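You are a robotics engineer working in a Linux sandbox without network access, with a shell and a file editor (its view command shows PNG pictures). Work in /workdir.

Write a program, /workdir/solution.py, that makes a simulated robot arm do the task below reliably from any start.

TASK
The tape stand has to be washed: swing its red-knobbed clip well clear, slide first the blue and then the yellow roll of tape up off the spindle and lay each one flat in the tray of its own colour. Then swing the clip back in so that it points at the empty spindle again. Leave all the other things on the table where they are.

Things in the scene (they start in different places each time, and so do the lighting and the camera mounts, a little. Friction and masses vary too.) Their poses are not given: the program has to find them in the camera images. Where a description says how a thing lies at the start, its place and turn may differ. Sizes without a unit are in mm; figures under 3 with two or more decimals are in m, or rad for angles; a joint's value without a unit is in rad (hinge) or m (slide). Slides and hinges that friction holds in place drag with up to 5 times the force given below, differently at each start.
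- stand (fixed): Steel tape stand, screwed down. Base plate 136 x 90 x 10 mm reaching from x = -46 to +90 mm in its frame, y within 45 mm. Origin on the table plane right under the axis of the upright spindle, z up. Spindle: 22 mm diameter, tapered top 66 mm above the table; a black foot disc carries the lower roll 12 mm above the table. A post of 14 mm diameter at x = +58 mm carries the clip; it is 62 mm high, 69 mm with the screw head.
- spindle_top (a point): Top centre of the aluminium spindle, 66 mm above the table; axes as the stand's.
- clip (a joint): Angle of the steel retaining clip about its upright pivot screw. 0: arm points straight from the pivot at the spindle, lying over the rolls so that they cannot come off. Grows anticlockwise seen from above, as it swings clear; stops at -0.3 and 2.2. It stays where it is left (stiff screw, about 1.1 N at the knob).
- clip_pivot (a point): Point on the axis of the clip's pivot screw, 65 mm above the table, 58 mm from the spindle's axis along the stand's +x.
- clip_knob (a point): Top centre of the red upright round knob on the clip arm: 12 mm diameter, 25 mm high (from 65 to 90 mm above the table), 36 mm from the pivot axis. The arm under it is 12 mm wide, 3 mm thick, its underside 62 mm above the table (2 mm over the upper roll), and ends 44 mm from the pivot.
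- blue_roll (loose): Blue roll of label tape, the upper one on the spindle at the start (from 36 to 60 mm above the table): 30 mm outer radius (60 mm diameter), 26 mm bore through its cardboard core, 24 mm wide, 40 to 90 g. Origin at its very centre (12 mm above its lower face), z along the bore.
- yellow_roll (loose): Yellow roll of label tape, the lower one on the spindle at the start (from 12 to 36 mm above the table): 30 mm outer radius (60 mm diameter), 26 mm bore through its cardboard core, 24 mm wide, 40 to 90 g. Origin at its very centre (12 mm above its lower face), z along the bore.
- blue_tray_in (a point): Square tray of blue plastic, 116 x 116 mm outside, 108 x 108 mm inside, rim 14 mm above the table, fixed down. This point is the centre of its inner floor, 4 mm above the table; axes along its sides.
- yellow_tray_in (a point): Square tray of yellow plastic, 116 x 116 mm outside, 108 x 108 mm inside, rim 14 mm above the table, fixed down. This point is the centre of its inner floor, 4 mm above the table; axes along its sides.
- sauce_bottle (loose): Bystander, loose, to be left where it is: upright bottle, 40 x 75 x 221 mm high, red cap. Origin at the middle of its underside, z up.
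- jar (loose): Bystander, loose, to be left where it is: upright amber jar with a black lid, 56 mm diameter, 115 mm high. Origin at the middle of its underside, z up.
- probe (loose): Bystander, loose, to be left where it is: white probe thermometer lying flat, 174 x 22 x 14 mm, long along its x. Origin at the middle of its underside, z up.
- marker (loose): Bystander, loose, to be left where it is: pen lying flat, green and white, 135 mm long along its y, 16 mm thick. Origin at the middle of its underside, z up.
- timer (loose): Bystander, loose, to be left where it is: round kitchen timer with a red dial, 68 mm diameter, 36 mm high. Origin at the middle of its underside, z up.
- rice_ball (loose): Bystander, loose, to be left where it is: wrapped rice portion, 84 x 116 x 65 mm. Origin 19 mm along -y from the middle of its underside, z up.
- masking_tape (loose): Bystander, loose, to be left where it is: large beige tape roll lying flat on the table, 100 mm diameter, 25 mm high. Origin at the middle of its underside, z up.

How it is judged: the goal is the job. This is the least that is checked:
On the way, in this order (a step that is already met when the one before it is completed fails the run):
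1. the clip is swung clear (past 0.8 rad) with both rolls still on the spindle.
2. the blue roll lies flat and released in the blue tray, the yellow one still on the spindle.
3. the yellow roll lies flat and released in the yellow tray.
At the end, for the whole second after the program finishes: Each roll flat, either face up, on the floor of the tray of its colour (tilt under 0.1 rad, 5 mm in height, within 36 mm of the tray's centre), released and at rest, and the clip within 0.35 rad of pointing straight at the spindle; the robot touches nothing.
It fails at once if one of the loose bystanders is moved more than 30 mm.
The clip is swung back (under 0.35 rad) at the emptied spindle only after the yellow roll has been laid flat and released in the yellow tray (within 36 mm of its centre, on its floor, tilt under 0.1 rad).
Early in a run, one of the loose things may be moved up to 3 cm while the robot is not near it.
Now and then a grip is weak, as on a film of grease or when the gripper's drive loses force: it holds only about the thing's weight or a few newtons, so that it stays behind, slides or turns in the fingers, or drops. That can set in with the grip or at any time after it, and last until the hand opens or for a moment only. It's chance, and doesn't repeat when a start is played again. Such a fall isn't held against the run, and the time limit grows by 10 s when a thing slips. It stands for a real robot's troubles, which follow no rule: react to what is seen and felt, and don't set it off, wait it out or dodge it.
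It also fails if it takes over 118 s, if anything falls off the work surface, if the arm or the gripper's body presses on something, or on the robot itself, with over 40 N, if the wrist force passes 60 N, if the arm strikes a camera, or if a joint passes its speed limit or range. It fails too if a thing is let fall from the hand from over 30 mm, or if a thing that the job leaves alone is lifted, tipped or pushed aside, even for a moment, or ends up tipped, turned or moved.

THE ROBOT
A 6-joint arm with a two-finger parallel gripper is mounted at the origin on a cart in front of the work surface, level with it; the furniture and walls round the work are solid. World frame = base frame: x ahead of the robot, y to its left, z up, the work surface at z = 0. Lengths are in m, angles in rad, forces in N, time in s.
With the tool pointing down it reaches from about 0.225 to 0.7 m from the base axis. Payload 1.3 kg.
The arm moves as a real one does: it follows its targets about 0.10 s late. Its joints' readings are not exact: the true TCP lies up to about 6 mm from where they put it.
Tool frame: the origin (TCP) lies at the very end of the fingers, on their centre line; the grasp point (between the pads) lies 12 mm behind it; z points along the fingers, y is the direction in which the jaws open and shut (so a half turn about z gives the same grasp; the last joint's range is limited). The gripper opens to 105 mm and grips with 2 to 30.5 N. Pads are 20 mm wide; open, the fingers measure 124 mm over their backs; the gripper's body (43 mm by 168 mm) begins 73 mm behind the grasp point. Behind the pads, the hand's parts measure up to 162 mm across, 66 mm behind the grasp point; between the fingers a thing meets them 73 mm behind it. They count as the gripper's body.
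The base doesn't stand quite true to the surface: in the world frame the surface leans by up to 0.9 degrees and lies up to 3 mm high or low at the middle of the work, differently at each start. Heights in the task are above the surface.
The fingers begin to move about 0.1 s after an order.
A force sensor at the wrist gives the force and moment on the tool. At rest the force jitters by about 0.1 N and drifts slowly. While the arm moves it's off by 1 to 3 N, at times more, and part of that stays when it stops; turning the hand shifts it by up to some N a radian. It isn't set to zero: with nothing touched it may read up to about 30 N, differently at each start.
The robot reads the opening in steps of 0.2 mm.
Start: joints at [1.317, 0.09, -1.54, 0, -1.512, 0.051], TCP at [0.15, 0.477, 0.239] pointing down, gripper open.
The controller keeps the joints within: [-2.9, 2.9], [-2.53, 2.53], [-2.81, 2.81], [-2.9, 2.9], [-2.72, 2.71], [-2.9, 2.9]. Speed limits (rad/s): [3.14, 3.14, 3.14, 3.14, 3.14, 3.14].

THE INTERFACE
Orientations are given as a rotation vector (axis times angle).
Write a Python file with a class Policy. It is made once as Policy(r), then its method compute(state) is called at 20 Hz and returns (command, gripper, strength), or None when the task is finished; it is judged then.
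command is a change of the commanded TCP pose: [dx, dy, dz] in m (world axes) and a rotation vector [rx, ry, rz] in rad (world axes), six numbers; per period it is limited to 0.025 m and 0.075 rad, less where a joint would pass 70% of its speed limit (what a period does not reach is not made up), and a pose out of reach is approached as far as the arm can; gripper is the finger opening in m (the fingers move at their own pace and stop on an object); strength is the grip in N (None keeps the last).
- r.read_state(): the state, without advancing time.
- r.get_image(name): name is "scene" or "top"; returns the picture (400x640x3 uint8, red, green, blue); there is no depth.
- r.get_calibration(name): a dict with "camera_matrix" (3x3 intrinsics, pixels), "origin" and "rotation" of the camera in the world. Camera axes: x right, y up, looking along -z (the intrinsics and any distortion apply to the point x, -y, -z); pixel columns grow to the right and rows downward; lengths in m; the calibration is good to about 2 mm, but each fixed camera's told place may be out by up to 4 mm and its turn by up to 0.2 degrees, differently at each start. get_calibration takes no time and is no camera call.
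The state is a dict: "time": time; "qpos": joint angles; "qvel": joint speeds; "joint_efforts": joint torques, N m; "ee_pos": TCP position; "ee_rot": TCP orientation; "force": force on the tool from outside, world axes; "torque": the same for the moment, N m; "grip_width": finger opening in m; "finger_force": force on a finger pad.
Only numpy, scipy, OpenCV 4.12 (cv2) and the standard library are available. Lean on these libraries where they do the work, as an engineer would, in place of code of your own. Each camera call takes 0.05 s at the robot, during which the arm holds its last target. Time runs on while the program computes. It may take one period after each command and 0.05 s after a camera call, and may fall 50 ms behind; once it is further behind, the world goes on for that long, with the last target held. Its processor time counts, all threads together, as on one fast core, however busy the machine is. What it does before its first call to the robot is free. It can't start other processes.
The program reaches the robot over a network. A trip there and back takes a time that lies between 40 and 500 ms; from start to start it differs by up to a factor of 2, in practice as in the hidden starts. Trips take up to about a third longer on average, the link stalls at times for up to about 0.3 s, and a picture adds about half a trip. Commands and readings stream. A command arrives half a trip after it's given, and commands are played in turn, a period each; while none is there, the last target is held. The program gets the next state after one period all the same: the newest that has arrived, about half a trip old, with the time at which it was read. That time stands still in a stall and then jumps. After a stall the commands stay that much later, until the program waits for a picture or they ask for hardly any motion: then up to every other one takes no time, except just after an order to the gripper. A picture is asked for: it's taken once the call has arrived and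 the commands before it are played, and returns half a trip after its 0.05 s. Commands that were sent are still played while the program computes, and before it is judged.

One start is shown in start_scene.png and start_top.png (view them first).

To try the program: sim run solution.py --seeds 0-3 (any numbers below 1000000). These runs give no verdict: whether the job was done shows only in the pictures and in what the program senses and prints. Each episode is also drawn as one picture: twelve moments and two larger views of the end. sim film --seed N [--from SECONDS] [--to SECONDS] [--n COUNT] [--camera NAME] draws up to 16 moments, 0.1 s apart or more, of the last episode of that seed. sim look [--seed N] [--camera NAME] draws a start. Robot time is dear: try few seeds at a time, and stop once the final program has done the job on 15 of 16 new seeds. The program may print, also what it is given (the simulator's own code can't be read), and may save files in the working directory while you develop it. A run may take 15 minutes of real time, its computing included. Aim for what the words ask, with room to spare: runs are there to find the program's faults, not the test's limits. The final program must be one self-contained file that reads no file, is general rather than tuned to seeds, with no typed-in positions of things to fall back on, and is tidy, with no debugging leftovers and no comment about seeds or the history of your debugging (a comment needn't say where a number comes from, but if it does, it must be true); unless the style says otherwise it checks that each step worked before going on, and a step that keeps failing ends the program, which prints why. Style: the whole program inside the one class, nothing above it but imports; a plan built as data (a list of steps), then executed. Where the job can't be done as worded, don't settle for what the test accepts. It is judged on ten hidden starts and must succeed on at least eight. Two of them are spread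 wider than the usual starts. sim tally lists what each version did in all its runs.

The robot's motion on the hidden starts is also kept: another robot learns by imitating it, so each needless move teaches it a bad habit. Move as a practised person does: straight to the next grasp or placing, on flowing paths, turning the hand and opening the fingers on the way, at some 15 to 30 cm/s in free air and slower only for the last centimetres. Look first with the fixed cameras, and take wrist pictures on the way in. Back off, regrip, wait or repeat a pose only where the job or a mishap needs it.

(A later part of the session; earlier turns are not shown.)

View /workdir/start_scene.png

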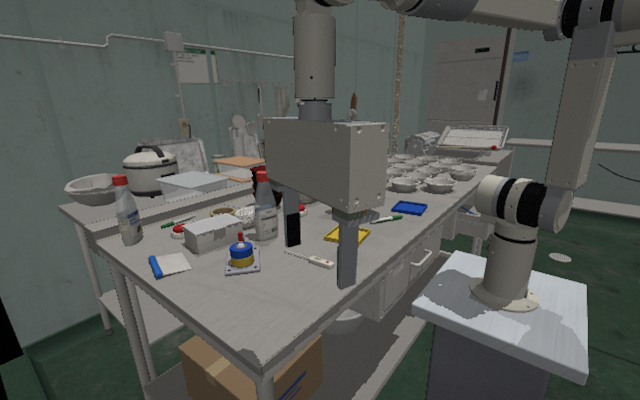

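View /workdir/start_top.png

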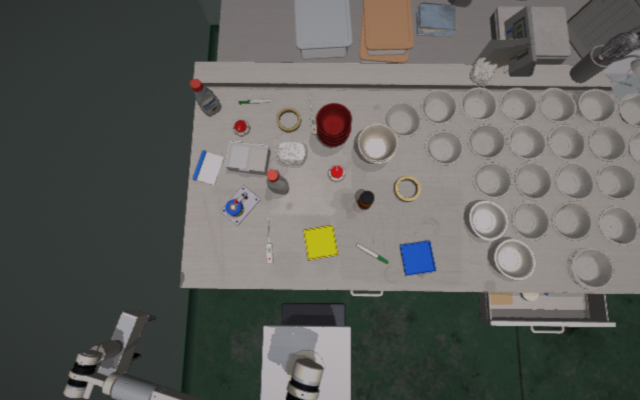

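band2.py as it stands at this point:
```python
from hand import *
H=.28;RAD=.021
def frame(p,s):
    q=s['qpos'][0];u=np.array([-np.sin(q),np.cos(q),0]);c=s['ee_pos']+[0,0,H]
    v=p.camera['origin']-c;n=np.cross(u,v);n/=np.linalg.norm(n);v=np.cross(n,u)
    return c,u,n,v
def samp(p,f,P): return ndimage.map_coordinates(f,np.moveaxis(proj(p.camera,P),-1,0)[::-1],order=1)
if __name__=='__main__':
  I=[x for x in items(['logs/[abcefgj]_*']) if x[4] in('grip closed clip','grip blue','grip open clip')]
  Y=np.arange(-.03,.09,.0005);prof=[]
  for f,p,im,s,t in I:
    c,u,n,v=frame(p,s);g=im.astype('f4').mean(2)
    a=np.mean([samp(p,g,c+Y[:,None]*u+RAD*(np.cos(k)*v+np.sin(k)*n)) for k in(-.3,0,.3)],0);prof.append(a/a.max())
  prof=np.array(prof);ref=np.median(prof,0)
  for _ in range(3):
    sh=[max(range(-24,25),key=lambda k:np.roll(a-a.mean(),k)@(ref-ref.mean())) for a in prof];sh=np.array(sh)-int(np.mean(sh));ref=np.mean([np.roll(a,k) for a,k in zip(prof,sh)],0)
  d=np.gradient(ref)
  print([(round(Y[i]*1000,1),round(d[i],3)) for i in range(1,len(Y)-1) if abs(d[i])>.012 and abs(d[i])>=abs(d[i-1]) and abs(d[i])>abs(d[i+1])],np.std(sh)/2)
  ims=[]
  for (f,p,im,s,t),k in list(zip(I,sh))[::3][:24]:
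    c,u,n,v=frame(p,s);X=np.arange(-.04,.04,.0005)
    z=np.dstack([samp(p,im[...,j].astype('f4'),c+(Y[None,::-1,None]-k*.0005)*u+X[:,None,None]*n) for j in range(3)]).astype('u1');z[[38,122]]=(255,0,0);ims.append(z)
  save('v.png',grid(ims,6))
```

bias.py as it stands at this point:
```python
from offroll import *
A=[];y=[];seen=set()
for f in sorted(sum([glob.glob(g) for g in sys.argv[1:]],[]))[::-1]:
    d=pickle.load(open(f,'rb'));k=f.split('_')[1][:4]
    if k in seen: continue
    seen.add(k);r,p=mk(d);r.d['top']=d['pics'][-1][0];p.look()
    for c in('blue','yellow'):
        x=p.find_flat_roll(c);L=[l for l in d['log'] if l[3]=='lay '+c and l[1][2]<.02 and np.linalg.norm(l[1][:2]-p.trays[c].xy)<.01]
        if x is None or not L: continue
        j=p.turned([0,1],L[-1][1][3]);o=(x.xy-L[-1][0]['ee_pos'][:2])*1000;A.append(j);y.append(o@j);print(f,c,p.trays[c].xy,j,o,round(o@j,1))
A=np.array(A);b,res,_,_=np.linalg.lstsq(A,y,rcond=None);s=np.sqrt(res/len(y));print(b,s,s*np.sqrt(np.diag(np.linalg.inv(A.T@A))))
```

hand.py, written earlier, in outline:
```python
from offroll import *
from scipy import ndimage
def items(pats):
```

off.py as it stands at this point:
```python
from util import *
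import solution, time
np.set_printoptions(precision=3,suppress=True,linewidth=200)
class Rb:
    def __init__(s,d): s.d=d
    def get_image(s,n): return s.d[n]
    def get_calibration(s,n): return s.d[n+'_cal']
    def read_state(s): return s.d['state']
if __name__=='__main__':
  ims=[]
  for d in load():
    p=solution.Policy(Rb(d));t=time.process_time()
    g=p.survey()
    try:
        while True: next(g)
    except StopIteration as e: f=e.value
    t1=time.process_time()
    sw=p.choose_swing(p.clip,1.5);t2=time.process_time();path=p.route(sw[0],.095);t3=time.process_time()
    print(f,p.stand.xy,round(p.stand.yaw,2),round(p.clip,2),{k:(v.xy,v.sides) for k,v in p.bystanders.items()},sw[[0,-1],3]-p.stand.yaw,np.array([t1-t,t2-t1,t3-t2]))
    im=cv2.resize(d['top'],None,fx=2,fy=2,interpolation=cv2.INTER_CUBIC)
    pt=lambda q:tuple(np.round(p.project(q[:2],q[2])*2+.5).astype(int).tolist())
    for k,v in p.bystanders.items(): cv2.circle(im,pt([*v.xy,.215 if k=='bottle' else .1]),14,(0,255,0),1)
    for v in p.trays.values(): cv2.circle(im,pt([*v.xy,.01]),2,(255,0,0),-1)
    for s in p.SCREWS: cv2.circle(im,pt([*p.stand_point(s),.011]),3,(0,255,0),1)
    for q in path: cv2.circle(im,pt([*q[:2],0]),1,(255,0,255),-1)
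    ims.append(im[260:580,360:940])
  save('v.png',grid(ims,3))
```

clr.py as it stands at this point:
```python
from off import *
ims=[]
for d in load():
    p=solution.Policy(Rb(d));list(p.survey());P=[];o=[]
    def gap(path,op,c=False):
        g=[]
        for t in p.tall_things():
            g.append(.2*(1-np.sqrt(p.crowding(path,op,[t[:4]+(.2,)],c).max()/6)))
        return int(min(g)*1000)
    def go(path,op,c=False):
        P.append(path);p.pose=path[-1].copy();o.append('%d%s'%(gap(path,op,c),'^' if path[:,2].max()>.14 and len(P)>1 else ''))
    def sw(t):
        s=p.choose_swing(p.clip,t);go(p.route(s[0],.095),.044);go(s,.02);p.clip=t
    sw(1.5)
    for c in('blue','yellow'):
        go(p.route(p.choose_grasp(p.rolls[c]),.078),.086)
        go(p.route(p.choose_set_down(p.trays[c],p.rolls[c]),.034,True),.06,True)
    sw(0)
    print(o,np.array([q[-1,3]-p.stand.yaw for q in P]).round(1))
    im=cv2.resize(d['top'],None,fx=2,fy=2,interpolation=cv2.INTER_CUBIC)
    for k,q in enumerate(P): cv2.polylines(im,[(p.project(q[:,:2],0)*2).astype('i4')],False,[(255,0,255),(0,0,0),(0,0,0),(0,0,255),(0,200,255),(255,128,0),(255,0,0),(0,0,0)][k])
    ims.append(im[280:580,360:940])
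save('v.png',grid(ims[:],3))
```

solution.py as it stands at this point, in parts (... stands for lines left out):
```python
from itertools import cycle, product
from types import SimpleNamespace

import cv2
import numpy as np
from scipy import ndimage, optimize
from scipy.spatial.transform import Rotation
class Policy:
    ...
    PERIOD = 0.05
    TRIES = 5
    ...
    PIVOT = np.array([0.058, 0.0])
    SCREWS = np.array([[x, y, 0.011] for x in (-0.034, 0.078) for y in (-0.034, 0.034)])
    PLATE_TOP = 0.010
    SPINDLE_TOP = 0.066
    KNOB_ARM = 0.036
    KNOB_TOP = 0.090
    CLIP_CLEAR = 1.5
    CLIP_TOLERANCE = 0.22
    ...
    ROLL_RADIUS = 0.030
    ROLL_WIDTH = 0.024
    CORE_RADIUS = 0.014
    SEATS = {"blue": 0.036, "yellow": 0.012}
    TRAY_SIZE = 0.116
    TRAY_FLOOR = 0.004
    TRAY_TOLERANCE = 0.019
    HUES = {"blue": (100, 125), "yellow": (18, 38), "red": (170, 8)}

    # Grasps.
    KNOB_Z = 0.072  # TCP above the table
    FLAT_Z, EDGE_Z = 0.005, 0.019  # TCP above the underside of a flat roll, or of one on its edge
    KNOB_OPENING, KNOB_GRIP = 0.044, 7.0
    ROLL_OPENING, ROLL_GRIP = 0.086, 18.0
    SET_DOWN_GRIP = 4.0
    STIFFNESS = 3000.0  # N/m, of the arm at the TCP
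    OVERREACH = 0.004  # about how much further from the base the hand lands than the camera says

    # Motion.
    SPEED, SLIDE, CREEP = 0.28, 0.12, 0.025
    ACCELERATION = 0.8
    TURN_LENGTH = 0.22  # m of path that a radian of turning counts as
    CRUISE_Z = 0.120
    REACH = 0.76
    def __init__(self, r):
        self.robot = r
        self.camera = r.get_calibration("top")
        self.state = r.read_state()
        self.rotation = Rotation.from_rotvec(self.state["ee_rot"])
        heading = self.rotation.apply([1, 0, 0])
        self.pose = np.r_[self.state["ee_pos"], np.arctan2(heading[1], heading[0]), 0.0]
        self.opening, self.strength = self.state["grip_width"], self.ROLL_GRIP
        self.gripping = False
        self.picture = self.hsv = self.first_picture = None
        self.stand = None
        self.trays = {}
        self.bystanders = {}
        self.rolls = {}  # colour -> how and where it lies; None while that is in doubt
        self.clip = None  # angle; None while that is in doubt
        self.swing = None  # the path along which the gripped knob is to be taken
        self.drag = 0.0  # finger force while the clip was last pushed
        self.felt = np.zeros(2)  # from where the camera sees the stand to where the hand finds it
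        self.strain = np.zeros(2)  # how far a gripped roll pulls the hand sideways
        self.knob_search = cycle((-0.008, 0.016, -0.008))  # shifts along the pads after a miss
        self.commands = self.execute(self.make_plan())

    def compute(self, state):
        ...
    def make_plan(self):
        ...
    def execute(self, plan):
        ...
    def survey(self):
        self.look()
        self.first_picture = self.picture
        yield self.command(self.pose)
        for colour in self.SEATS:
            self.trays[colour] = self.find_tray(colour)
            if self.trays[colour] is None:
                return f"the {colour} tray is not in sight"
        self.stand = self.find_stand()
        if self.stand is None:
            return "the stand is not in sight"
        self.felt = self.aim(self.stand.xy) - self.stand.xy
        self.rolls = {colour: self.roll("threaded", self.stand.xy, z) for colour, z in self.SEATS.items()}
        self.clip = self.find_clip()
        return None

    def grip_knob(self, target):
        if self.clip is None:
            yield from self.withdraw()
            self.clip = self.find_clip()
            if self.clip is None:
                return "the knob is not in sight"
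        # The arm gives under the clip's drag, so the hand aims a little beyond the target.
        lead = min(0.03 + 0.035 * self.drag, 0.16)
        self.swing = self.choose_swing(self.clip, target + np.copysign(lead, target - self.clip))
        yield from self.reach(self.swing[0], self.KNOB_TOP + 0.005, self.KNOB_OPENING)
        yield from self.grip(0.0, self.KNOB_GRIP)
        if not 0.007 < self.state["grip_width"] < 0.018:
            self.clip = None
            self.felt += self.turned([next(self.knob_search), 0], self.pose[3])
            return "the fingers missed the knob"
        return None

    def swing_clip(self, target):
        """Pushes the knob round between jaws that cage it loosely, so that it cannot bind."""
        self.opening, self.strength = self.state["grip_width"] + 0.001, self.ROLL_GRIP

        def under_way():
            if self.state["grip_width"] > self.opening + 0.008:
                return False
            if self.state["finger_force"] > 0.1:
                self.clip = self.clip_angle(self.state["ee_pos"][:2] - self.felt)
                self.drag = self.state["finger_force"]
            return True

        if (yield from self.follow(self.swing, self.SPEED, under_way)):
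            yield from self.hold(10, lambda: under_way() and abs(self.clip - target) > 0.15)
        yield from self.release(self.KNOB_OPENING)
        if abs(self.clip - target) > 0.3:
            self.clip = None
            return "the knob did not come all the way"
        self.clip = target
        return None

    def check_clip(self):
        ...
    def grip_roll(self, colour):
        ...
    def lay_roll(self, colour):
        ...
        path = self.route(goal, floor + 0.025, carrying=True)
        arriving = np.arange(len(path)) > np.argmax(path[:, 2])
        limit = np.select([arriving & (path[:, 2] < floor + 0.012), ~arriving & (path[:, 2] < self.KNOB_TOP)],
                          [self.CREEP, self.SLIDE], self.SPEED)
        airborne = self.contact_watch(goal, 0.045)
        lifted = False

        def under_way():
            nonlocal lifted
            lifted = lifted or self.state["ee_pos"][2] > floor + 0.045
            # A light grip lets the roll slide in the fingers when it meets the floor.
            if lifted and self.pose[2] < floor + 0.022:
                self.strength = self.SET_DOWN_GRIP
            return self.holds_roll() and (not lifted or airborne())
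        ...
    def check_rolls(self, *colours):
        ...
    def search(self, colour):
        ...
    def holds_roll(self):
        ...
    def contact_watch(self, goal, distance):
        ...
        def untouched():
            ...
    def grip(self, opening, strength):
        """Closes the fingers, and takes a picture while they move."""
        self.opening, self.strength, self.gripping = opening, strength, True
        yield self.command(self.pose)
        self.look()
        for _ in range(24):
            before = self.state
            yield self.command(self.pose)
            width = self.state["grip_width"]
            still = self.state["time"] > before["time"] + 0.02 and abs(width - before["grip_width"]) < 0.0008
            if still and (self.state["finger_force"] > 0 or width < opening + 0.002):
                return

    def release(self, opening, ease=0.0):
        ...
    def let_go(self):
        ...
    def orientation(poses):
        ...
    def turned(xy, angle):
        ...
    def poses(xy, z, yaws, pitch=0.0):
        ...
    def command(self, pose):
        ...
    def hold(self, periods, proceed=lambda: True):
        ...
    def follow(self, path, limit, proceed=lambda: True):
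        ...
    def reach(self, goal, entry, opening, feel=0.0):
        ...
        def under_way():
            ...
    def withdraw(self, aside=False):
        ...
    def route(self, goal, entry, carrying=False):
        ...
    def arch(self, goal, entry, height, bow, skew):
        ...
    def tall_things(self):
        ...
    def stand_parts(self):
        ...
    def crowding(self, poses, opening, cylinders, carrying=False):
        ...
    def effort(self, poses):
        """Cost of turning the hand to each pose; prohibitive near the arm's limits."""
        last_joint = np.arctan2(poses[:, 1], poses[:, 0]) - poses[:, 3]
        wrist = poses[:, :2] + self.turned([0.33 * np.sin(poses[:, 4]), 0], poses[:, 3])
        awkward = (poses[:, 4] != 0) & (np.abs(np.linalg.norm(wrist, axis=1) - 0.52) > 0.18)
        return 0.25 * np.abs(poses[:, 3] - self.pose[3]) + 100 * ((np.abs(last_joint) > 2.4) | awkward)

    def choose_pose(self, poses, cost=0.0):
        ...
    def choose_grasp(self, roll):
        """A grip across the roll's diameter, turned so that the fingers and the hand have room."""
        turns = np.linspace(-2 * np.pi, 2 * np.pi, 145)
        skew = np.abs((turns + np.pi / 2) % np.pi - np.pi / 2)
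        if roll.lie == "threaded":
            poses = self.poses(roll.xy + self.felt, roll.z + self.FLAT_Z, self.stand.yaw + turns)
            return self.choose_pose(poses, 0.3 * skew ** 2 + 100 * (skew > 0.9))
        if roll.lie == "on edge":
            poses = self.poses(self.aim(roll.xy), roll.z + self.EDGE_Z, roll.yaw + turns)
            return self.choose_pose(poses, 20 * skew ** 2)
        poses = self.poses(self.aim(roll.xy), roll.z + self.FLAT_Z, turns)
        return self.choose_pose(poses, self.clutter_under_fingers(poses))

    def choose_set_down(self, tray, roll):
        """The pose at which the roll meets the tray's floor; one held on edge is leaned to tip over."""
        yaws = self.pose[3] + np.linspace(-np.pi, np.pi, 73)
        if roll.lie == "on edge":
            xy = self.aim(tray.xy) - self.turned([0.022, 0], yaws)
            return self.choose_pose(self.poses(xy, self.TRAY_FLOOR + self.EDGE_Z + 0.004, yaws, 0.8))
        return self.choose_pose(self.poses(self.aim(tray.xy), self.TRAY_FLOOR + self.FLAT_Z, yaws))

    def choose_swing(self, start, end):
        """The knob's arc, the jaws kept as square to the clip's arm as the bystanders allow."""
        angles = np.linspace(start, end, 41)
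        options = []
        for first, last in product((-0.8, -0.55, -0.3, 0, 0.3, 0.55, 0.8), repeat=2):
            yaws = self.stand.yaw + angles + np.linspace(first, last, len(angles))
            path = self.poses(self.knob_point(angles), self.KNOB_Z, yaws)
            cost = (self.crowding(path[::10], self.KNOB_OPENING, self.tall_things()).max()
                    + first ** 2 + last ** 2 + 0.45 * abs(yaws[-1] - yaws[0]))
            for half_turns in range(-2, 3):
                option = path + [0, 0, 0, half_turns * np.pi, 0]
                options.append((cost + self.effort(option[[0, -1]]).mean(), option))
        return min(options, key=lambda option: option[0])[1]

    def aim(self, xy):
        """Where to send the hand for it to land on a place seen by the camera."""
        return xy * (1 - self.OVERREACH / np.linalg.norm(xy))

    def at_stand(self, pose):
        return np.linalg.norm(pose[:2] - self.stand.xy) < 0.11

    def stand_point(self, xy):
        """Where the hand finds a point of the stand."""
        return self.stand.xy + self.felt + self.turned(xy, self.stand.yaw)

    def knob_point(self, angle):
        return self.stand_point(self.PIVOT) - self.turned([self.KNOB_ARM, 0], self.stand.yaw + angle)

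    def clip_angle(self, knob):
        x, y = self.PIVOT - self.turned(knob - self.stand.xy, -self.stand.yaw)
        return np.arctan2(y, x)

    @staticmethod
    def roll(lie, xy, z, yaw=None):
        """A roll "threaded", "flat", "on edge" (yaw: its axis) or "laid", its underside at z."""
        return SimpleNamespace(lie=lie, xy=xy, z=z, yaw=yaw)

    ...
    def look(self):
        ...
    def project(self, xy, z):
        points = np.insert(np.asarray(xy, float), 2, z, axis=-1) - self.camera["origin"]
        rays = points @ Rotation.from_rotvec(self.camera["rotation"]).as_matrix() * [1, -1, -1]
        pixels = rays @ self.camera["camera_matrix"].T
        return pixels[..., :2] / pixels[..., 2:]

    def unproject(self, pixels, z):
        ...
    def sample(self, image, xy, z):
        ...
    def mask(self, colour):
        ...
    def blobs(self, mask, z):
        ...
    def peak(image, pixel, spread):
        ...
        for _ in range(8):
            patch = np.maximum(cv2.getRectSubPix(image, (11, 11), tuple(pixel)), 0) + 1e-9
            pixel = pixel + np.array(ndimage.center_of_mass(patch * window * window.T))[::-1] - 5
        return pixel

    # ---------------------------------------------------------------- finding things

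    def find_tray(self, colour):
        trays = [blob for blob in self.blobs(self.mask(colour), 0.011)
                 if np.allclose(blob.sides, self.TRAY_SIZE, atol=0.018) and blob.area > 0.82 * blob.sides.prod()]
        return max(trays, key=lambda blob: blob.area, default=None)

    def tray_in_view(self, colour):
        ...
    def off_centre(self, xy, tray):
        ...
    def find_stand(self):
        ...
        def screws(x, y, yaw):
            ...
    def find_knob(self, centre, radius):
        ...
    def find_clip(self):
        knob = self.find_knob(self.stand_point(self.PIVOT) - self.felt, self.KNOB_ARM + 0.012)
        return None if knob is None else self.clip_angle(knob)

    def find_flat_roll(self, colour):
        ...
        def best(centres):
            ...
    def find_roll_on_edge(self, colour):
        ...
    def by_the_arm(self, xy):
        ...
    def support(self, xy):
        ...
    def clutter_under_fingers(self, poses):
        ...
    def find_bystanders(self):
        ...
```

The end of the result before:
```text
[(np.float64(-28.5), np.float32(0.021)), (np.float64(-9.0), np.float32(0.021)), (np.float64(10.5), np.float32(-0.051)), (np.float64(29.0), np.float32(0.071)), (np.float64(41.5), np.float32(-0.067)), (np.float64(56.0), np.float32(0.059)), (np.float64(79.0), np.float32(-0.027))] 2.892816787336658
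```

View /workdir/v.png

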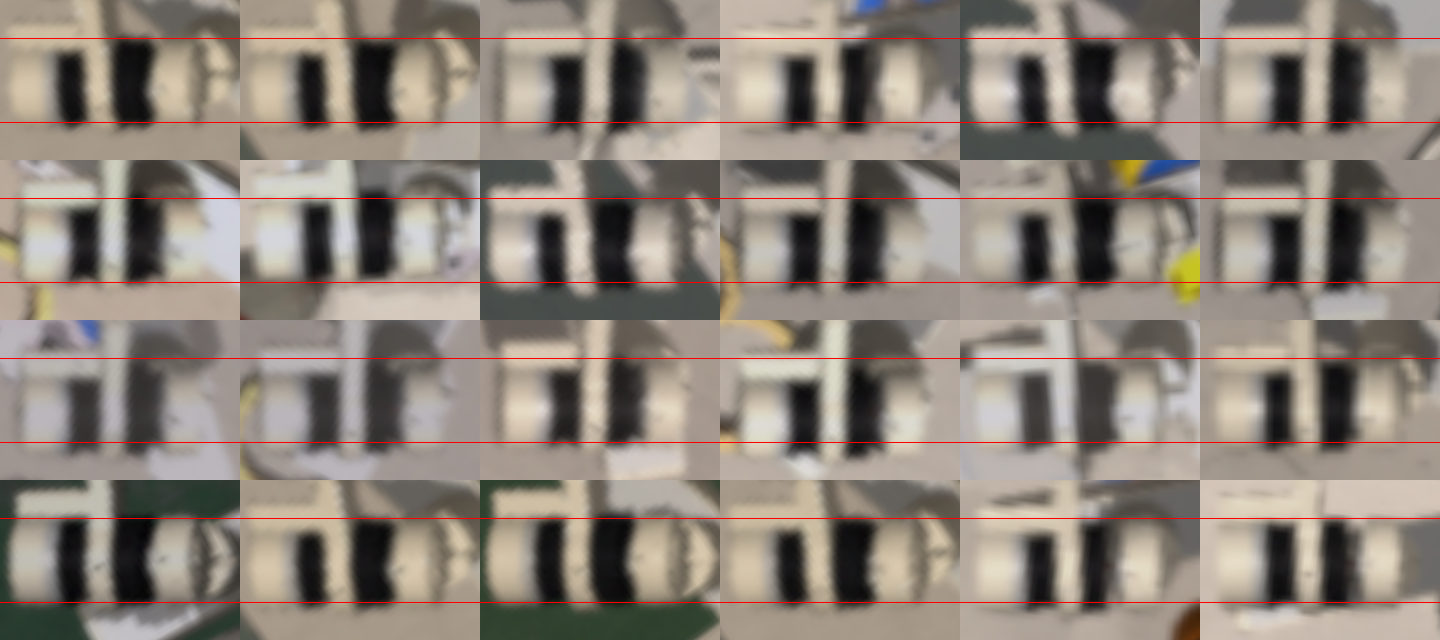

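```bash
cd /workdir; cat > band3.py <<'E'
from band2 import *
np.set_printoptions(precision=1,suppress=True)
I=[x for x in items(['logs/[abcefgj]_*'])]
A=[];y=[];out=[]
for f,p,im,s,t in I:
    c,u,n,v=frame(p,s);n=-n;g=np.log(im.astype('f4').mean(2)+20)
    Y=np.arange(-.016,.016,.00025)
    e=lambda y0:np.mean([samp(p,g,c+(Y[:,None]+y0+.0015)*u+RAD*(np.cos(k)*v+np.sin(k)*n))-samp(p,g,c+(Y[:,None]+y0-.0015)*u+RAD*(np.cos(k)*v+np.sin(k)*n)) for k in(-.3,0,.3)],0)
    sc=-e(.0105)+e(.029)-e(.0415)+e(.056);dy=Y[sc.argmax()]
    X=np.arange(-.04,.04,.00025);pr=np.mean([samp(p,g,c+(dy+k)*u+X[:,None]*n) for k in(.046,.049,.052)],0);d=np.gradient(ndimage.gaussian_filter1d(pr,4))
    far=X[X>.004][d[X>.004].argmax()];near=X[X<.004][d[X<.004].argmin()]
    q=s['qpos'][0];al=s['qpos'][4]+np.pi/2;r=np.array([np.cos(q),np.sin(q),0]);fd=-np.cos(al)*r+np.sin(al)*np.array([0,0,1])
    out.append((f,t,dy,far,near,fd@n,fd@v,sc.max(),n@r));
    if t!='survey':A.append([fd@n,fd@v,1]);y.append(near-far)
A=np.array(A);y=np.array(y);from scipy.optimize import least_squares
x=least_squares(lambda x:(A[:,:2]@x-.021-y)*1000,[0,0],loss='cauchy').x;print(x*1000,np.percentile(np.abs(A[:,:2]@x-.021-y)*1000,[50,90,100]))
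last=None
for f,t,dy,far,near,a,b,sc,nr in out:
    if f!=last: print('\n'+f[5:12],end=' ')
    last=f;print('%s(%.1f %.1f|%.1f)'%('S' if t=='survey' else 'w' if t=='check clip' else '',dy*1000,(far-.021)*1000,(near-x@[a,b])*1000),end=' ')
E
python3 band3.py; echo; python3 bias.py 'logs/[bcef]_*' 'logs/g_*' | cut -c6-
```

```text
[-20.9   7.3] [0.9 1.8 9.8]

a_41994 S(4.3 -12.2|-13.6) (5.3 -7.2|-8.5) (5.3 -7.7|-9.3) (5.3 -7.7|-9.5) (4.5 -9.7|-9.7) (4.3 -9.5|-10.1) 
a_47770 S(-1.7 -11.5|-13.5) (-2.5 -9.7|-9.6) (-2.5 -10.5|-9.9) (-2.2 -11.2|-10.8) (-3.2 -9.7|-9.9) w(-1.7 -6.5|-6.5) (-1.0 -10.2|-10.6) 
a_50357 S(-0.2 -11.0|-13.7) (0.0 -8.7|-9.5) (-0.5 -10.7|-10.4) (0.8 -11.2|-10.5) (-0.7 -10.0|-9.0) 
a_52532 S(2.0 -5.7|-8.9) (-1.2 -8.7|-11.1) (-2.2 -11.2|-12.2) (-2.2 -10.5|-13.0) (-1.0 -8.5|-9.4) w(-0.2 -4.5|-6.8) (-0.5 -9.0|-9.6) 
b_47770 S(-1.7 -11.5|-13.5) (-2.5 -9.5|-9.7) (-2.5 -10.5|-9.9) (-2.0 -11.2|-10.6) (-2.7 -10.5|-9.7) 
b_50074 S(0.3 -8.5|-10.7) (-3.5 -5.7|-4.9) (-3.2 -7.5|-6.1) (-3.2 -8.2|-7.3) (-3.7 -7.7|-6.9) 
b_51758 S(0.5 -17.0|1.9) (0.8 -3.5|-3.6) (0.5 -4.0|-4.9) (0.8 -6.0|-4.2) (-0.2 -3.0|-2.8) 
b_52532 S(2.0 -5.7|-8.9) (-1.5 -9.2|-9.7) (-2.2 -9.5|-10.3) (-1.5 -10.0|-11.8) (-1.5 -8.0|-9.9) 
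c_48345 S(3.3 -8.0|-9.9) (-2.5 -9.2|-8.4) (-2.7 -9.7|-9.0) (1.3 0.0|-0.9) (-1.5 -9.5|-9.0) (-2.5 -10.2|-9.9) (0.8 0.5|0.8) (-2.2 -16.5|-16.6) (-3.0 -9.2|-8.4) (-3.2 -5.5|-5.2) (-1.2 -9.5|-8.9) (-3.0 -9.5|-8.4) (-3.2 -5.5|-5.2) (0.5 -9.2|-9.9) (-3.0 -9.5|-8.4) (-3.5 -6.0|-5.2) (-5.0 -8.5|-8.5) (0.5 1.0|1.0) (-6.2 -9.2|-8.3) (-2.7 -9.5|-8.4) 
c_51652 S(3.3 -6.7|-9.6) (-3.5 -8.2|-17.9) (-3.5 -10.5|-11.8) (-1.5 -2.0|-3.9) (-2.2 -10.2|-11.3) (-3.0 -10.5|-11.1) (1.5 -4.7|-6.4) (0.8 -10.5|-12.8) (-3.2 -8.5|-9.8) 
e_50486 S(1.5 -9.5|-11.2) (-2.5 -6.2|-6.2) (-2.0 -7.0|-7.5) (-1.5 -7.7|-8.7) (-2.2 -6.2|-6.4) 
e_53217 S(-4.5 -11.5|-14.3) (2.3 -12.5|-11.2) (2.0 -15.7|-14.6) (0.0 -13.7|-13.2) (0.3 -13.0|-10.9) 
e_62075 S(3.8 -10.7|-13.9) (1.5 -7.7|-9.3) (2.8 -9.2|-19.1) (2.8 -9.0|-10.5) (2.5 -8.0|-9.4) 
e_63070 S(-0.5 -10.5|-13.5) (3.3 -10.0|-9.5) (1.8 -11.7|-10.5) (2.0 -11.7|-11.2) (1.5 -9.0|-8.6) 
f_48345 S(3.3 -8.0|-9.9) (-2.5 -9.2|-8.4) (-2.7 -9.7|-9.0) (1.5 -0.7|-1.7) (-1.5 -9.5|-9.0) (-2.2 -10.5|-9.9) (0.8 -0.2|0.0) (-1.0 -8.5|-8.1) (-2.5 -10.0|-8.9) 
g_41993 S(4.3 -12.2|-13.6) (5.0 -8.0|-8.9) (5.3 -0.2|-1.8) (5.3 -8.0|-9.1) (5.3 -0.2|-1.8) (5.5 -7.2|-8.7) (5.5 -1.2|-3.0) (5.8 -6.7|-7.8) (5.5 -8.0|-9.6) (6.3 -7.7|-8.7) (4.5 -9.0|-9.9) 
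g_50356 S(-0.2 -11.0|-13.7) (0.0 -8.7|-9.3) (0.3 -3.7|-2.3) (0.3 -8.7|-9.6) (-0.2 -3.7|-2.5) (0.0 -9.2|-9.8) (0.0 -4.7|-2.7) (0.3 -9.2|-9.3) (0.0 -10.5|-10.5) (0.8 -11.5|-10.3) (-1.5 -10.5|-9.6) 
j_43685 S(2.3 -14.5|-16.7) (2.3 -2.0|-1.8) (6.8 1.0|1.0) (4.3 -4.0|-2.5) 
j_50316 S(5.0 -7.2|-9.3) (-0.2 -2.5|-3.0) (-0.5 1.3|2.2) (0.3 -3.0|-4.1) 
g_50356.pkl blue [0.424 0.38 ] [0.376 0.927] [-0.302  8.503] 7.8
g_50356.pkl yellow [ 0.465 -0.372] [0.531 0.847] [-4.415  4.217] 1.2
g_41993.pkl blue [ 0.423 -0.369] [-0.992  0.124] [-1.76  -8.964] 0.6
g_41993.pkl yellow [0.585 0.092] [-0.956  0.294] [-1.233 -5.432] -0.4
f_48345.pkl blue [0.417 0.322] [0.087 0.996] [0.523 3.034] 3.1
f_48345.pkl yellow [0.445 0.065] [0.174 0.985] [1.449 1.03 ] 1.3
e_63070.pkl blue [ 0.507 -0.418] [-0.994 -0.113] [2.579 1.082] -2.7
e_63070.pkl yellow [0.551 0.344] [-0.853 -0.522] [5.488 3.373] -6.4
e_62075.pkl blue [ 0.383 -0.301] [0.434 0.901] [-1.005  1.109] 0.6
e_62075.pkl yellow [0.422 0.263] [0.434 0.901] [2.56  6.257] 6.7
e_53217.pkl blue [0.563 0.248] [-0.973  0.233] [10.651  2.299] -9.8
e_53217.pkl yellow [ 0.459 -0.121] [-0.917  0.398] [ 9.973 -1.872] -9.9
e_50486.pkl blue [0.58  0.216] [0.084 0.996] [4.365 2.455] 2.8
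e_50486.pkl yellow [ 0.658 -0.054] [-0.426  0.905] [ 3.584 -0.299] -1.8
c_51652.pkl blue [ 0.576 -0.009] [-0.906 -0.423] [3.511 2.749] -4.3
c_51652.pkl yellow [0.589 0.356] [-0.5    0.866] [ 1.24  -2.297] -2.6
b_52532.pkl blue [ 0.619 -0.336] [-0.914  0.405] [ 3.176 -3.613] -4.4
b_52532.pkl yellow [0.435 0.045] [-0.83   0.558] [ 4.171 -2.996] -5.1
b_51758.pkl blue [0.43  0.232] [-0.989 -0.147] [0.382 0.116] -0.4
b_51758.pkl yellow [ 0.486 -0.286] [-0.989 -0.147] [-2.343 -1.277] 2.5
b_50074.pkl blue [ 0.587 -0.031] [-0.147  0.989] [ 1.388 -1.742] -1.9
b_50074.pkl yellow [0.492 0.238] [0.027 1.   ] [4.161 0.929] 1.0
b_47770.pkl blue [0.536 0.317] [0.535 0.845] [4.277 4.148] 5.8
b_47770.pkl yellow [0.476 0.073] [0.736 0.677] [4.82  3.934] 6.2
5 1.202] [3.306] [0.967 0.954]
```

```bash
cd /workdir; sed -i 's/;n=-n;/;/; s/X>.004/X>.008/g; s/X<.004/X<.002/g; s/A\[:,:2\]@x-.021-y/A[:,:2]@x-.021-y/' band3.py; sed -i "s/^    if f!=last/    if t=='survey': continue\n    if f!=last/" band3.py; python3 band3.py | cut -c1-170; cat > body.py <<'E'
from hand import *
np.set_printoptions(precision=1,suppress=True)
G=np.mgrid[-.016:.016:33j,-.016:.016:33j].reshape(2,-1).T;last=None
for f,p,im,s,t in items(['logs/[befj]_*','logs/c_51*','logs/a_41*','logs/a_50*']):
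    if t=='survey':continue
    if f!=last: print('\n'+f[5:12],end=' ')
    last=f;b=p.turned(G[score(p,im,s,.044,.169,.161,G).argmax()],-s['qpos'][0])*1000;print('(%.1f %.1f)'%(b[1],b[0]),end=' ')
E
python3 body.py
```

```text
[20.9  7.3] [0.9 1.8 9.8]

a_41994 (5.3 0.5|-0.7) (5.3 0.5|-1.0) (5.3 0.8|-1.0) (4.5 0.0|0.1) (4.3 2.0|1.4) 
a_47770 (-2.5 2.0|2.1) (-2.5 1.3|1.9) (-2.2 1.5|2.0) (-3.2 2.5|2.3) w(-1.7 1.0|1.0) (-1.0 3.0|2.6) 
a_50357 (0.0 2.3|1.5) (-0.5 2.3|2.6) (0.8 1.5|2.2) (-0.7 1.8|2.7) 
a_52532 (-1.2 2.5|0.1) (-2.2 2.5|1.5) (-2.2 2.5|0.0) (-1.0 1.3|0.4) w(-0.2 0.3|-2.1) (-0.5 0.8|0.2) 
b_47770 (-2.5 2.0|1.8) (-2.5 1.3|1.8) (-2.0 1.3|1.9) (-2.7 2.3|3.0) 
b_50074 (-3.5 -2.7|-1.9) (-3.2 -2.5|-1.1) (-3.2 -2.0|-1.1) (-3.7 -0.2|0.6) 
b_51758 (0.8 -3.5|-3.6) (0.5 -3.2|-4.1) (0.8 -4.7|-2.9) (-0.2 -4.2|-4.1) 
b_52532 (-1.5 1.0|0.6) (-2.2 0.5|-0.3) (-1.5 1.3|-0.6) (-1.5 1.8|-0.2) 
c_48345 (-2.5 0.8|1.6) (-2.7 0.3|1.0) (1.3 -0.7|-1.6) (-1.5 -0.5|0.0) (-2.5 0.5|0.8) (0.8 -2.0|-1.7) (-2.2 7.8|7.6) (-3.0 1.0|1.9) (-3.2 -0.2|0.1) (-1.2 -0.5|0.1) (-3.0 1
c_51652 (-3.5 10.8|1.1) (-3.5 3.8|2.4) (-1.5 0.8|-1.2) (-2.2 2.3|1.2) (-3.0 2.3|1.6) (1.5 0.8|-0.9) (0.8 1.8|-0.5) (-3.2 3.0|1.7) 
e_50486 (-2.5 -1.0|-1.0) (-2.0 -0.7|-1.2) (-1.5 -0.2|-1.2) (-2.2 -0.5|-0.6) 
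e_53217 (2.3 4.0|5.3) (2.0 6.5|7.7) (0.0 4.3|4.8) (0.3 4.0|6.1) 
e_62075 (1.5 1.5|-0.0) (2.8 10.3|0.4) (2.8 1.0|-0.5) (2.5 2.0|0.6) 
e_63070 (3.3 1.8|2.3) (1.8 1.8|3.0) (2.0 1.8|2.3) (1.5 1.3|1.6) 
f_48345 (-2.5 0.8|1.6) (-2.7 0.3|1.0) (1.5 0.0|-1.0) (-1.5 -0.5|0.0) (-2.2 0.5|1.1) (0.8 -1.2|-1.0) (-1.0 -1.2|-0.9) (-2.5 1.5|2.6) 
g_41993 (5.0 0.8|-0.1) (5.3 -0.7|-2.3) (5.3 1.0|-0.1) (5.3 -0.7|-2.3) (5.5 0.5|-1.0) (5.5 0.3|-1.5) (5.8 -0.2|-1.3) (5.5 0.8|-0.9) (6.3 -1.2|-2.2) (4.5 1.8|0.9) 
g_50356 (0.0 2.0|1.4) (0.3 -0.5|1.0) (0.3 2.3|1.4) (-0.2 -0.2|1.0) (0.0 2.5|1.9) (0.0 -0.2|1.8) (0.3 2.0|2.0) (0.0 2.3|2.2) (0.8 1.3|2.4) (-1.5 2.3|3.2) 
j_43685 (2.3 -6.2|-6.0) (6.8 -10.2|-10.3) (4.3 -6.5|-5.0) 
j_50316 (-0.2 -4.5|-5.0) (-0.5 -5.5|-4.5) (0.3 -3.5|-4.6) 

a_41994 (2.3 3.8) (4.3 2.6) (4.3 2.6) (3.9 1.2) (4.3 2.6) 
a_50357 (-1.3 4.3) (-3.3 12.6) (-1.6 10.3) (0.3 5.1) 
b_47770 (-2.5 3.3) (-1.9 4.1) (-1.9 4.1) (-7.0 -1.7) 
b_50074 (-3.1 0.7) (-2.2 0.2) (-3.1 0.8) (16.9 -1.7) 
b_51758 (-8.9 -1.1) (0.3 -2.0) (1.3 -1.8) (0.1 -3.0) 
b_52532 (-3.9 2.1) (-3.4 1.3) (-6.2 1.7) (-3.0 2.8) 
c_51652 (-1.7 5.4) (-3.7 5.6) (-0.9 2.0) (-4.0 5.0) (-2.5 3.7) (-2.5 2.0) (-2.5 1.9) (-4.4 4.6) 
e_50486 (-1.1 1.9) (-2.5 1.6) (-1.7 1.1) (7.3 3.4) 
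e_53217 (3.1 5.1) (4.4 6.7) (12.7 4.9) (2.0 5.8) 
e_62075 (0.4 3.1) (-7.1 -4.7) (-6.4 -3.5) (2.7 2.4) 
e_63070 (2.7 3.3) (2.6 3.3) (-7.3 -15.9) (0.9 3.0) 
f_48345 (-1.9 2.5) (0.1 3.6) (-1.4 2.6) (-2.7 2.4) (0.1 3.6) (-1.2 0.7) (-2.7 2.4) (5.3 -16.4) 
j_43685 (4.8 -3.6) (10.6 -6.0) (9.7 -3.9) 
j_50316 (-1.8 -2.2) (0.2 -3.0) (-0.6 -3.1)
```

```bash
cd /workdir; python3 - <<'E'
s=open('solution.py').read()
def rep(a,b,n=1):
    global s
    assert s.count(a)==n,(a,s.count(a))
    s=s.replace(a,b)
rep("from itertools import cycle, product","from itertools import product")
rep("""    OVERREACH = 0.004  # about how much further from the base the hand lands than the camera says
""","""
    # The wrist's drum, as measured in pictures: it lies level and square to the arm, above the TCP.
    WRIST_HEIGHT, WRIST_RADIUS = 0.280, 0.020
    WRIST_BANDS = np.array([[0.011, 0.029], [0.042, 0.056]])  # its black bands, along it from the tool axis
    WRIST_BRACKET = np.array([0.022, 0.007])  # the bracket's edge on the outer band: along and over the forearm
""")
rep("ROLL_OPENING, ROLL_GRIP = 0.086, 18.0","ROLL_OPENING, ROLL_GRIP = 0.086, 16.0")
rep("""        self.swing = None  # the path along which the gripped knob is to be taken
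""","""        self.swing = None  # for the gripped knob: the angle to aim at and the hand's yaws on the way
""")
rep("""        self.felt = np.zeros(2)  # from where the camera sees the stand to where the hand finds it
""","""        self.sightings = []  # from where the joints put the hand to where the camera sees it
        self.felt = np.zeros(2)  # what the grips on the stand add to that
""")
rep("""        self.knob_search = cycle((-0.008, 0.016, -0.008))  # shifts along the pads after a miss
""","")
rep("""        self.felt = self.aim(self.stand.xy) - self.stand.xy
""","")
rep("""        self.swing = self.choose_swing(self.clip, target + np.copysign(lead, target - self.clip))
        yield from self.reach(self.swing[0], self.KNOB_TOP + 0.005, self.KNOB_OPENING)
""","""        end = target + np.copysign(lead, target - self.clip)
        self.swing = end, self.choose_swing(self.clip, end)
        yield from self.reach(self.arc(self.clip, *self.swing)[0], self.KNOB_TOP + 0.005, self.KNOB_OPENING)
""")
rep("""            self.felt += self.turned([next(self.knob_search), 0], self.pose[3])
""","")
rep("""        def under_way():
            if self.state["grip_width"] > self.opening + 0.008:""","""        self.clip = self.angle_of_hand()
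        arc = self.arc(self.clip, *self.swing)
        # The hand has been sighted since it came down: it first slides the knob to the middle of the pads.
        t = np.linspace(0, 1, 10, endpoint=False)[:, None]
        path = np.vstack([(1 - t) ** 2 * self.pose + 2 * t * (1 - t) * arc[0] + t ** 2 * arc[3], arc[3:]])

        def under_way():
            if self.state["grip_width"] > self.opening + 0.008:""")
rep("self.ROLL_GRIP\n\n        self.clip = self.angle_of_hand()","self.ROLL_GRIP\n        self.clip = self.angle_of_hand()")
rep("""self.clip = self.clip_angle(self.state["ee_pos"][:2] - self.felt)""","self.clip = self.angle_of_hand()")
rep("self.follow(self.swing, self.SPEED, under_way)","self.follow(path, self.SPEED, under_way)")
rep("if abs(self.clip - target) > 0.3:","if abs(self.clip - target) > 0.25:")
rep("""        self.look()
        for _ in range(24):""","""        self.look()
        if self.at_stand(self.pose):
            self.sightings.append(self.sight_hand(self.robot.read_state()))
        for _ in range(24):""")
rep('"""Closes the fingers, and takes a picture while they move."""','"""Closes the fingers, and takes a picture while they move, which also shows where the hand is."""')
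rep("self.poses(roll.xy + self.felt, roll.z","self.poses(self.stand_point([0, 0]), roll.z")
rep("self.turned([0.33 * np.sin(poses[:, 4]), 0]","self.turned([self.WRIST_HEIGHT * np.sin(poses[:, 4]), 0]")
rep("np.abs(last_joint) > 2.4","np.abs(last_joint) > 2.6")
a=s.index("    def choose_swing(");b=s.index("    def at_stand(")
s=s[:a]+'''    def choose_swing(self, start, end):
        """The hand's yaws along the knob's arc: jaws as square to the clip's arm as the bystanders allow."""
        options = []
        for skews in product((-0.8, -0.55, -0.25, 0, 0.25, 0.55, 0.8), repeat=2):
            yaws = self.stand.yaw + np.linspace(start + skews[0], end + skews[1], 41)
            path = self.arc(start, end, yaws)
            cost = (self.crowding(path[::10], self.KNOB_OPENING, self.tall_things()).max()
                    + sum(skew ** 2 + 2 * skew ** 4 for skew in skews) + 0.45 * abs(yaws[-1] - yaws[0]))
            for turn in np.pi * np.arange(-2, 3):
                options.append((cost + self.effort(path[[0, -1]] + [0, 0, 0, turn, 0]).mean(), yaws + turn))
        return min(options, key=lambda option: option[0])[1]

    def arc(self, start, end, yaws):
        return self.poses(self.knob_point(np.linspace(start, end, len(yaws))), self.KNOB_Z, yaws)

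    def aim(self, xy):
        """Where to send the hand for it to land on a place seen by the camera."""
        return xy - np.median(self.sightings, axis=0) if self.sightings else xy

'''+s[b:]
rep("return self.stand.xy + self.felt + self.turned(xy, self.stand.yaw)","return self.aim(self.stand.xy) + self.felt + self.turned(xy, self.stand.yaw)")
rep('''    def clip_angle(self, knob):
        x, y = self.PIVOT - self.turned(knob - self.stand.xy, -self.stand.yaw)
        return np.arctan2(y, x)
''','''    def clip_angle(self, knob, pivot):
        x, y = self.turned(pivot - knob, -self.stand.yaw)
        return np.arctan2(y, x)

    def angle_of_hand(self):
        """The clip's angle if the knob is between the pads."""
        return self.clip_angle(self.state["ee_pos"][:2], self.stand_point(self.PIVOT))
''')
rep("""        knob = self.find_knob(self.stand_point(self.PIVOT) - self.felt, self.KNOB_ARM + 0.012)
        return None if knob is None else self.clip_angle(knob)
""","""        pivot = self.stand.xy + self.turned(self.PIVOT, self.stand.yaw)
        knob = self.find_knob(pivot, self.KNOB_ARM + 0.012)
        return None if knob is None else self.clip_angle(knob, pivot)
""")
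rep("""        points = np.insert(np.asarray(xy, float), 2, z, axis=-1) - self.camera["origin"]
""","""        points = np.stack(np.broadcast_arrays(xy[..., 0], xy[..., 1], z), axis=-1) - self.camera["origin"]
""")
rep('''    def find_tray(self, colour):''','''    def sight_hand(self, state):
        """From where the joints put the upright hand to where the camera sees its wrist's black bands."""
        heading, wrist_pitch = state["qpos"][[0, 4]]
        outward, along = np.r_[self.turned([1, 0], heading), 0], np.r_[self.turned([0, 1], heading), 0]
        centre = state["ee_pos"] + [0, 0, self.WRIST_HEIGHT]
        across = np.cross(along, self.camera["origin"] - centre)
        across /= np.linalg.norm(across)
        facing = np.cross(across, along)
        brightness = np.log(self.picture.mean(axis=2) + 20)
        shifts = np.arange(-0.014, 0.014, 0.0004)

        def rise(stations, offset, direction):
            """For each shift and each station along the drum, the step in brightness in a direction."""
            points = centre + offset + np.outer(stations, along) + shifts[:, None, None] * direction
            before, after = points - 0.0016 * direction, points + 0.0016 * direction
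            return np.tanh(2 * (self.sample(brightness, after[..., :2], after[..., 2])
                                - self.sample(brightness, before[..., :2], before[..., 2])))

        rims = sum(rise(self.WRIST_BANDS.ravel(), self.WRIST_RADIUS * (facing + side * across), along) @ [-1, 1, -1, 1]
                   for side in (-0.3, 0, 0.3))
        sideways = shifts[np.argmax(rims)] * along
        inner, outer = (np.linspace(*band, 5)[1:-1] for band in self.WRIST_BANDS)
        forearm = np.sin(wrist_pitch) * outward + [0, 0, np.cos(wrist_pitch)]
        bracket = self.WRIST_BRACKET @ [forearm @ across, forearm @ facing]
        ends = (rise(np.r_[inner, outer], sideways + self.WRIST_RADIUS * across, across).mean(axis=1)
                - rise(outer, sideways + bracket * across, across).mean(axis=1))
        seen = centre + sideways + shifts[np.argmax(ends)] * across
        return self.unproject(self.project(seen[:2], seen[2]), centre[2]) - centre[:2]

    def find_tray(self, colour):''')
open('solution.py','w').write(s)
E
cat > sight.py <<'E'
from hand import *
T={'id':lambda x:x,'dim':lambda x:x*.65,'bright':lambda x:x*1.3,'haze':lambda x:x*.8+30}
last=None;w=0
for f,p,im,s,t in items(sys.argv[1:]):
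    if t in('survey','check clip') or not p.at_stand(s['ee_pos']) or s['ee_pos'][2]>.1:continue
    if f!=last: print('\n'+f[5:12],end=' ')
    last=f;o=[]
    for g in T.values():
        p.picture=np.clip(g(im*1.),0,255).astype('u1');t0=time.process_time();o.append(p.sight_hand(s));dt=time.process_time()-t0
    b=p.turned(o[0],-s['qpos'][0])*1000;w=max(w,np.ptp(o,axis=0).max());print('(%.1f %.1f)'%(b[1],b[0]),end=' ')
print('\nworst lighting spread',w,dt)
E
python3 sight.py 'logs/[abcefgj]_*' | cut -c1-120; sed -i 's/p.project(q\[:2\],q\[2\])/p.project(np.array(q[:2]),q[2])/; s/sw=p.choose_swing(p.clip,1.5)/sw=p.arc(p.clip,1.5,p.choose_swing(p.clip,1.5))/' off.py; sed -i 's/s=p.choose_swing(p.clip,t)/s=p.arc(p.clip,t,p.choose_swing(p.clip,t))/' clr.py; python3 clr.py; awk 'length>120{print FNR}' solution.py
```

```text

a_41994 (5.3 1.6) (5.2 1.2) (5.2 0.8) (4.4 0.8) (4.5 2.9) 
a_47770 (-2.6 3.4) (-2.6 3.3) (-2.6 3.3) (-3.5 4.3) (-1.5 4.6) 
a_50357 (-0.4 3.2) (-0.4 4.0) (1.2 3.6) (-1.2 4.9) 
a_52532 (-1.0 3.4) (-2.2 3.8) (-2.2 2.5) (-1.0 2.6) (-0.3 1.7) 
b_47770 (-2.6 3.8) (-2.6 3.3) (-2.1 2.9) (-3.1 4.7) 
b_50074 (-3.6 -0.8) (-3.2 -0.4) (-3.2 -0.0) (-4.1 1.3) 
b_51758 (0.4 -2.8) (0.4 -2.8) (0.8 -2.4) (-0.4 -3.2) 
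b_52532 (-1.0 2.6) (-1.9 1.7) (-1.5 1.7) (-1.4 3.0) 
c_48345 (-2.5 2.9) (-2.9 2.5) (-2.5 2.1) (-3.4 3.0) (-3.4 3.0) (-3.4 3.0) (-3.0 3.0) 
c_51652 (-3.7 3.3) (-4.1 4.5) (-3.3 3.3) (-3.7 3.7) 
e_50486 (-2.8 0.8) (-2.0 0.4) (-1.6 0.4) (-2.0 0.8) 
e_53217 (1.7 6.3) (2.0 8.8) (-0.2 6.3) (0.1 7.2) 
e_62075 (1.7 2.1) (2.5 2.5) (2.5 2.1) (2.1 2.5) 
e_63070 (2.1 2.9) (1.7 2.9) (1.7 3.3) (2.0 2.5) 
f_48345 (-2.5 2.9) (-2.9 2.5) (-2.1 2.1) (-3.0 3.4) 
g_41993 (5.3 1.2) (5.2 0.8) (5.6 0.8) (5.6 0.4) (5.2 1.2) (6.4 -0.8) (4.9 2.5) 
g_50356 (-0.0 3.7) (-0.0 3.3) (-0.0 3.7) (-0.0 3.7) (0.4 3.6) (0.8 3.6) (-1.6 4.5) 
j_43685 (2.6 -4.5) (7.1 -9.1) (4.6 -4.5) 
j_50316 (-0.5 -4.1) (-0.1 -3.7) 
worst lighting spread 0.001180506406873616 0.007310085999999494
['109', '102', '82', '52^', '52^', '46', '57', '93'] [0.5 1.2 0.3 0.3 0.2 0.2 1.2 0.2]
['76', '48', '42', '85', '79', '71', '48', '48'] [0.3 1.2 0.3 0.3 0.2 0.2 1.2 0.2]
['103', '61', '65', '99', '86', '95', '58', '61'] [0.2 1.3 0.3 0.3 0.2 0.2 1.3 0.2]
['130', '165', '163', '63', '60', '44', '44', '169'] [0.1 1.2 0.3 0.3 0.2 0.1 1.2 0.2]
['45', '45', '38', '38', '37', '38', '56', '34'] [0.8 1.2 2.3 2.3 2.3 2.3 1.2 0.8]
['80', '80', '105', '46', '47', '68', '65', '84'] [0.2 1.2 0.3 0.3 0.2 0.2 1.2 0.2]
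['117', '64', '64', '71', '63', '47', '46^', '64'] [0.1 1.2 0.3 0.3 0.2 0.2 1.2 0.2]
['96', '97', '119', '101', '97', '88', '88', '103'] [0.2 1.2 0.3 0.3 0.2 0.2 1.2 0.2]
['82', '82', '73', '51', '49', '42^', '51^', '72'] [0.5 1.2 0.3 0.3 0.2 0.9 1.2 0.2]
['110', '52', '52', '98', '100', '127', '52', '52'] [0.2 1.2 0.3 0.3 0.2 0.2 1.2 0.2]
['118', '106', '106', '70', '58', '78', '77', '106'] [0.6 1.  0.3 0.3 0.2 0.2 1.  0.2]
['54', '51', '49', '49', '46', '46', '46', '53'] [0.1 1.2 0.3 0.3 0.2 0.2 1.2 0.3]
['96', '97', '93', '75', '82', '64', '54', '79'] [0.5 1.2 0.3 0.3 0.2 0.2 1.2 0.2]
['159', '161', '167', '50', '50', '49', '45', '144'] [ 0.4  1.2  0.3 -0.   0.  -0.7  1.2  0.2]
['95', '94', '93', '70', '66', '65', '65', '93'] [0.3 1.3 0.3 0.3 0.2 0.2 1.3 0.2]
['43', '44', '45', '47', '47', '45', '59', '45'] [ 0.3  1.2 -0.2 -0.2 -0.2 -0.2  1.2  0. ]
['194', '200', '200', '102', '103', '52', '52', '200'] [0.2 1.2 0.3 0.3 0.2 1.  1.2 0.2]
['82', '48', '35', '70', '76', '108', '48', '48'] [0.3 1.2 0.3 0.3 0.2 0.2 1.2 0.2]
['31', '31', '32', '32', '32', '32', '67', '17'] [0.9 1.2 2.3 2.  2.3 2.3 1.2 0.8]
['188', '148', '148', '103', '113', '68', '50', '148'] [0.4 1.2 0.3 0.3 0.2 0.2 1.2 0.2]
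```

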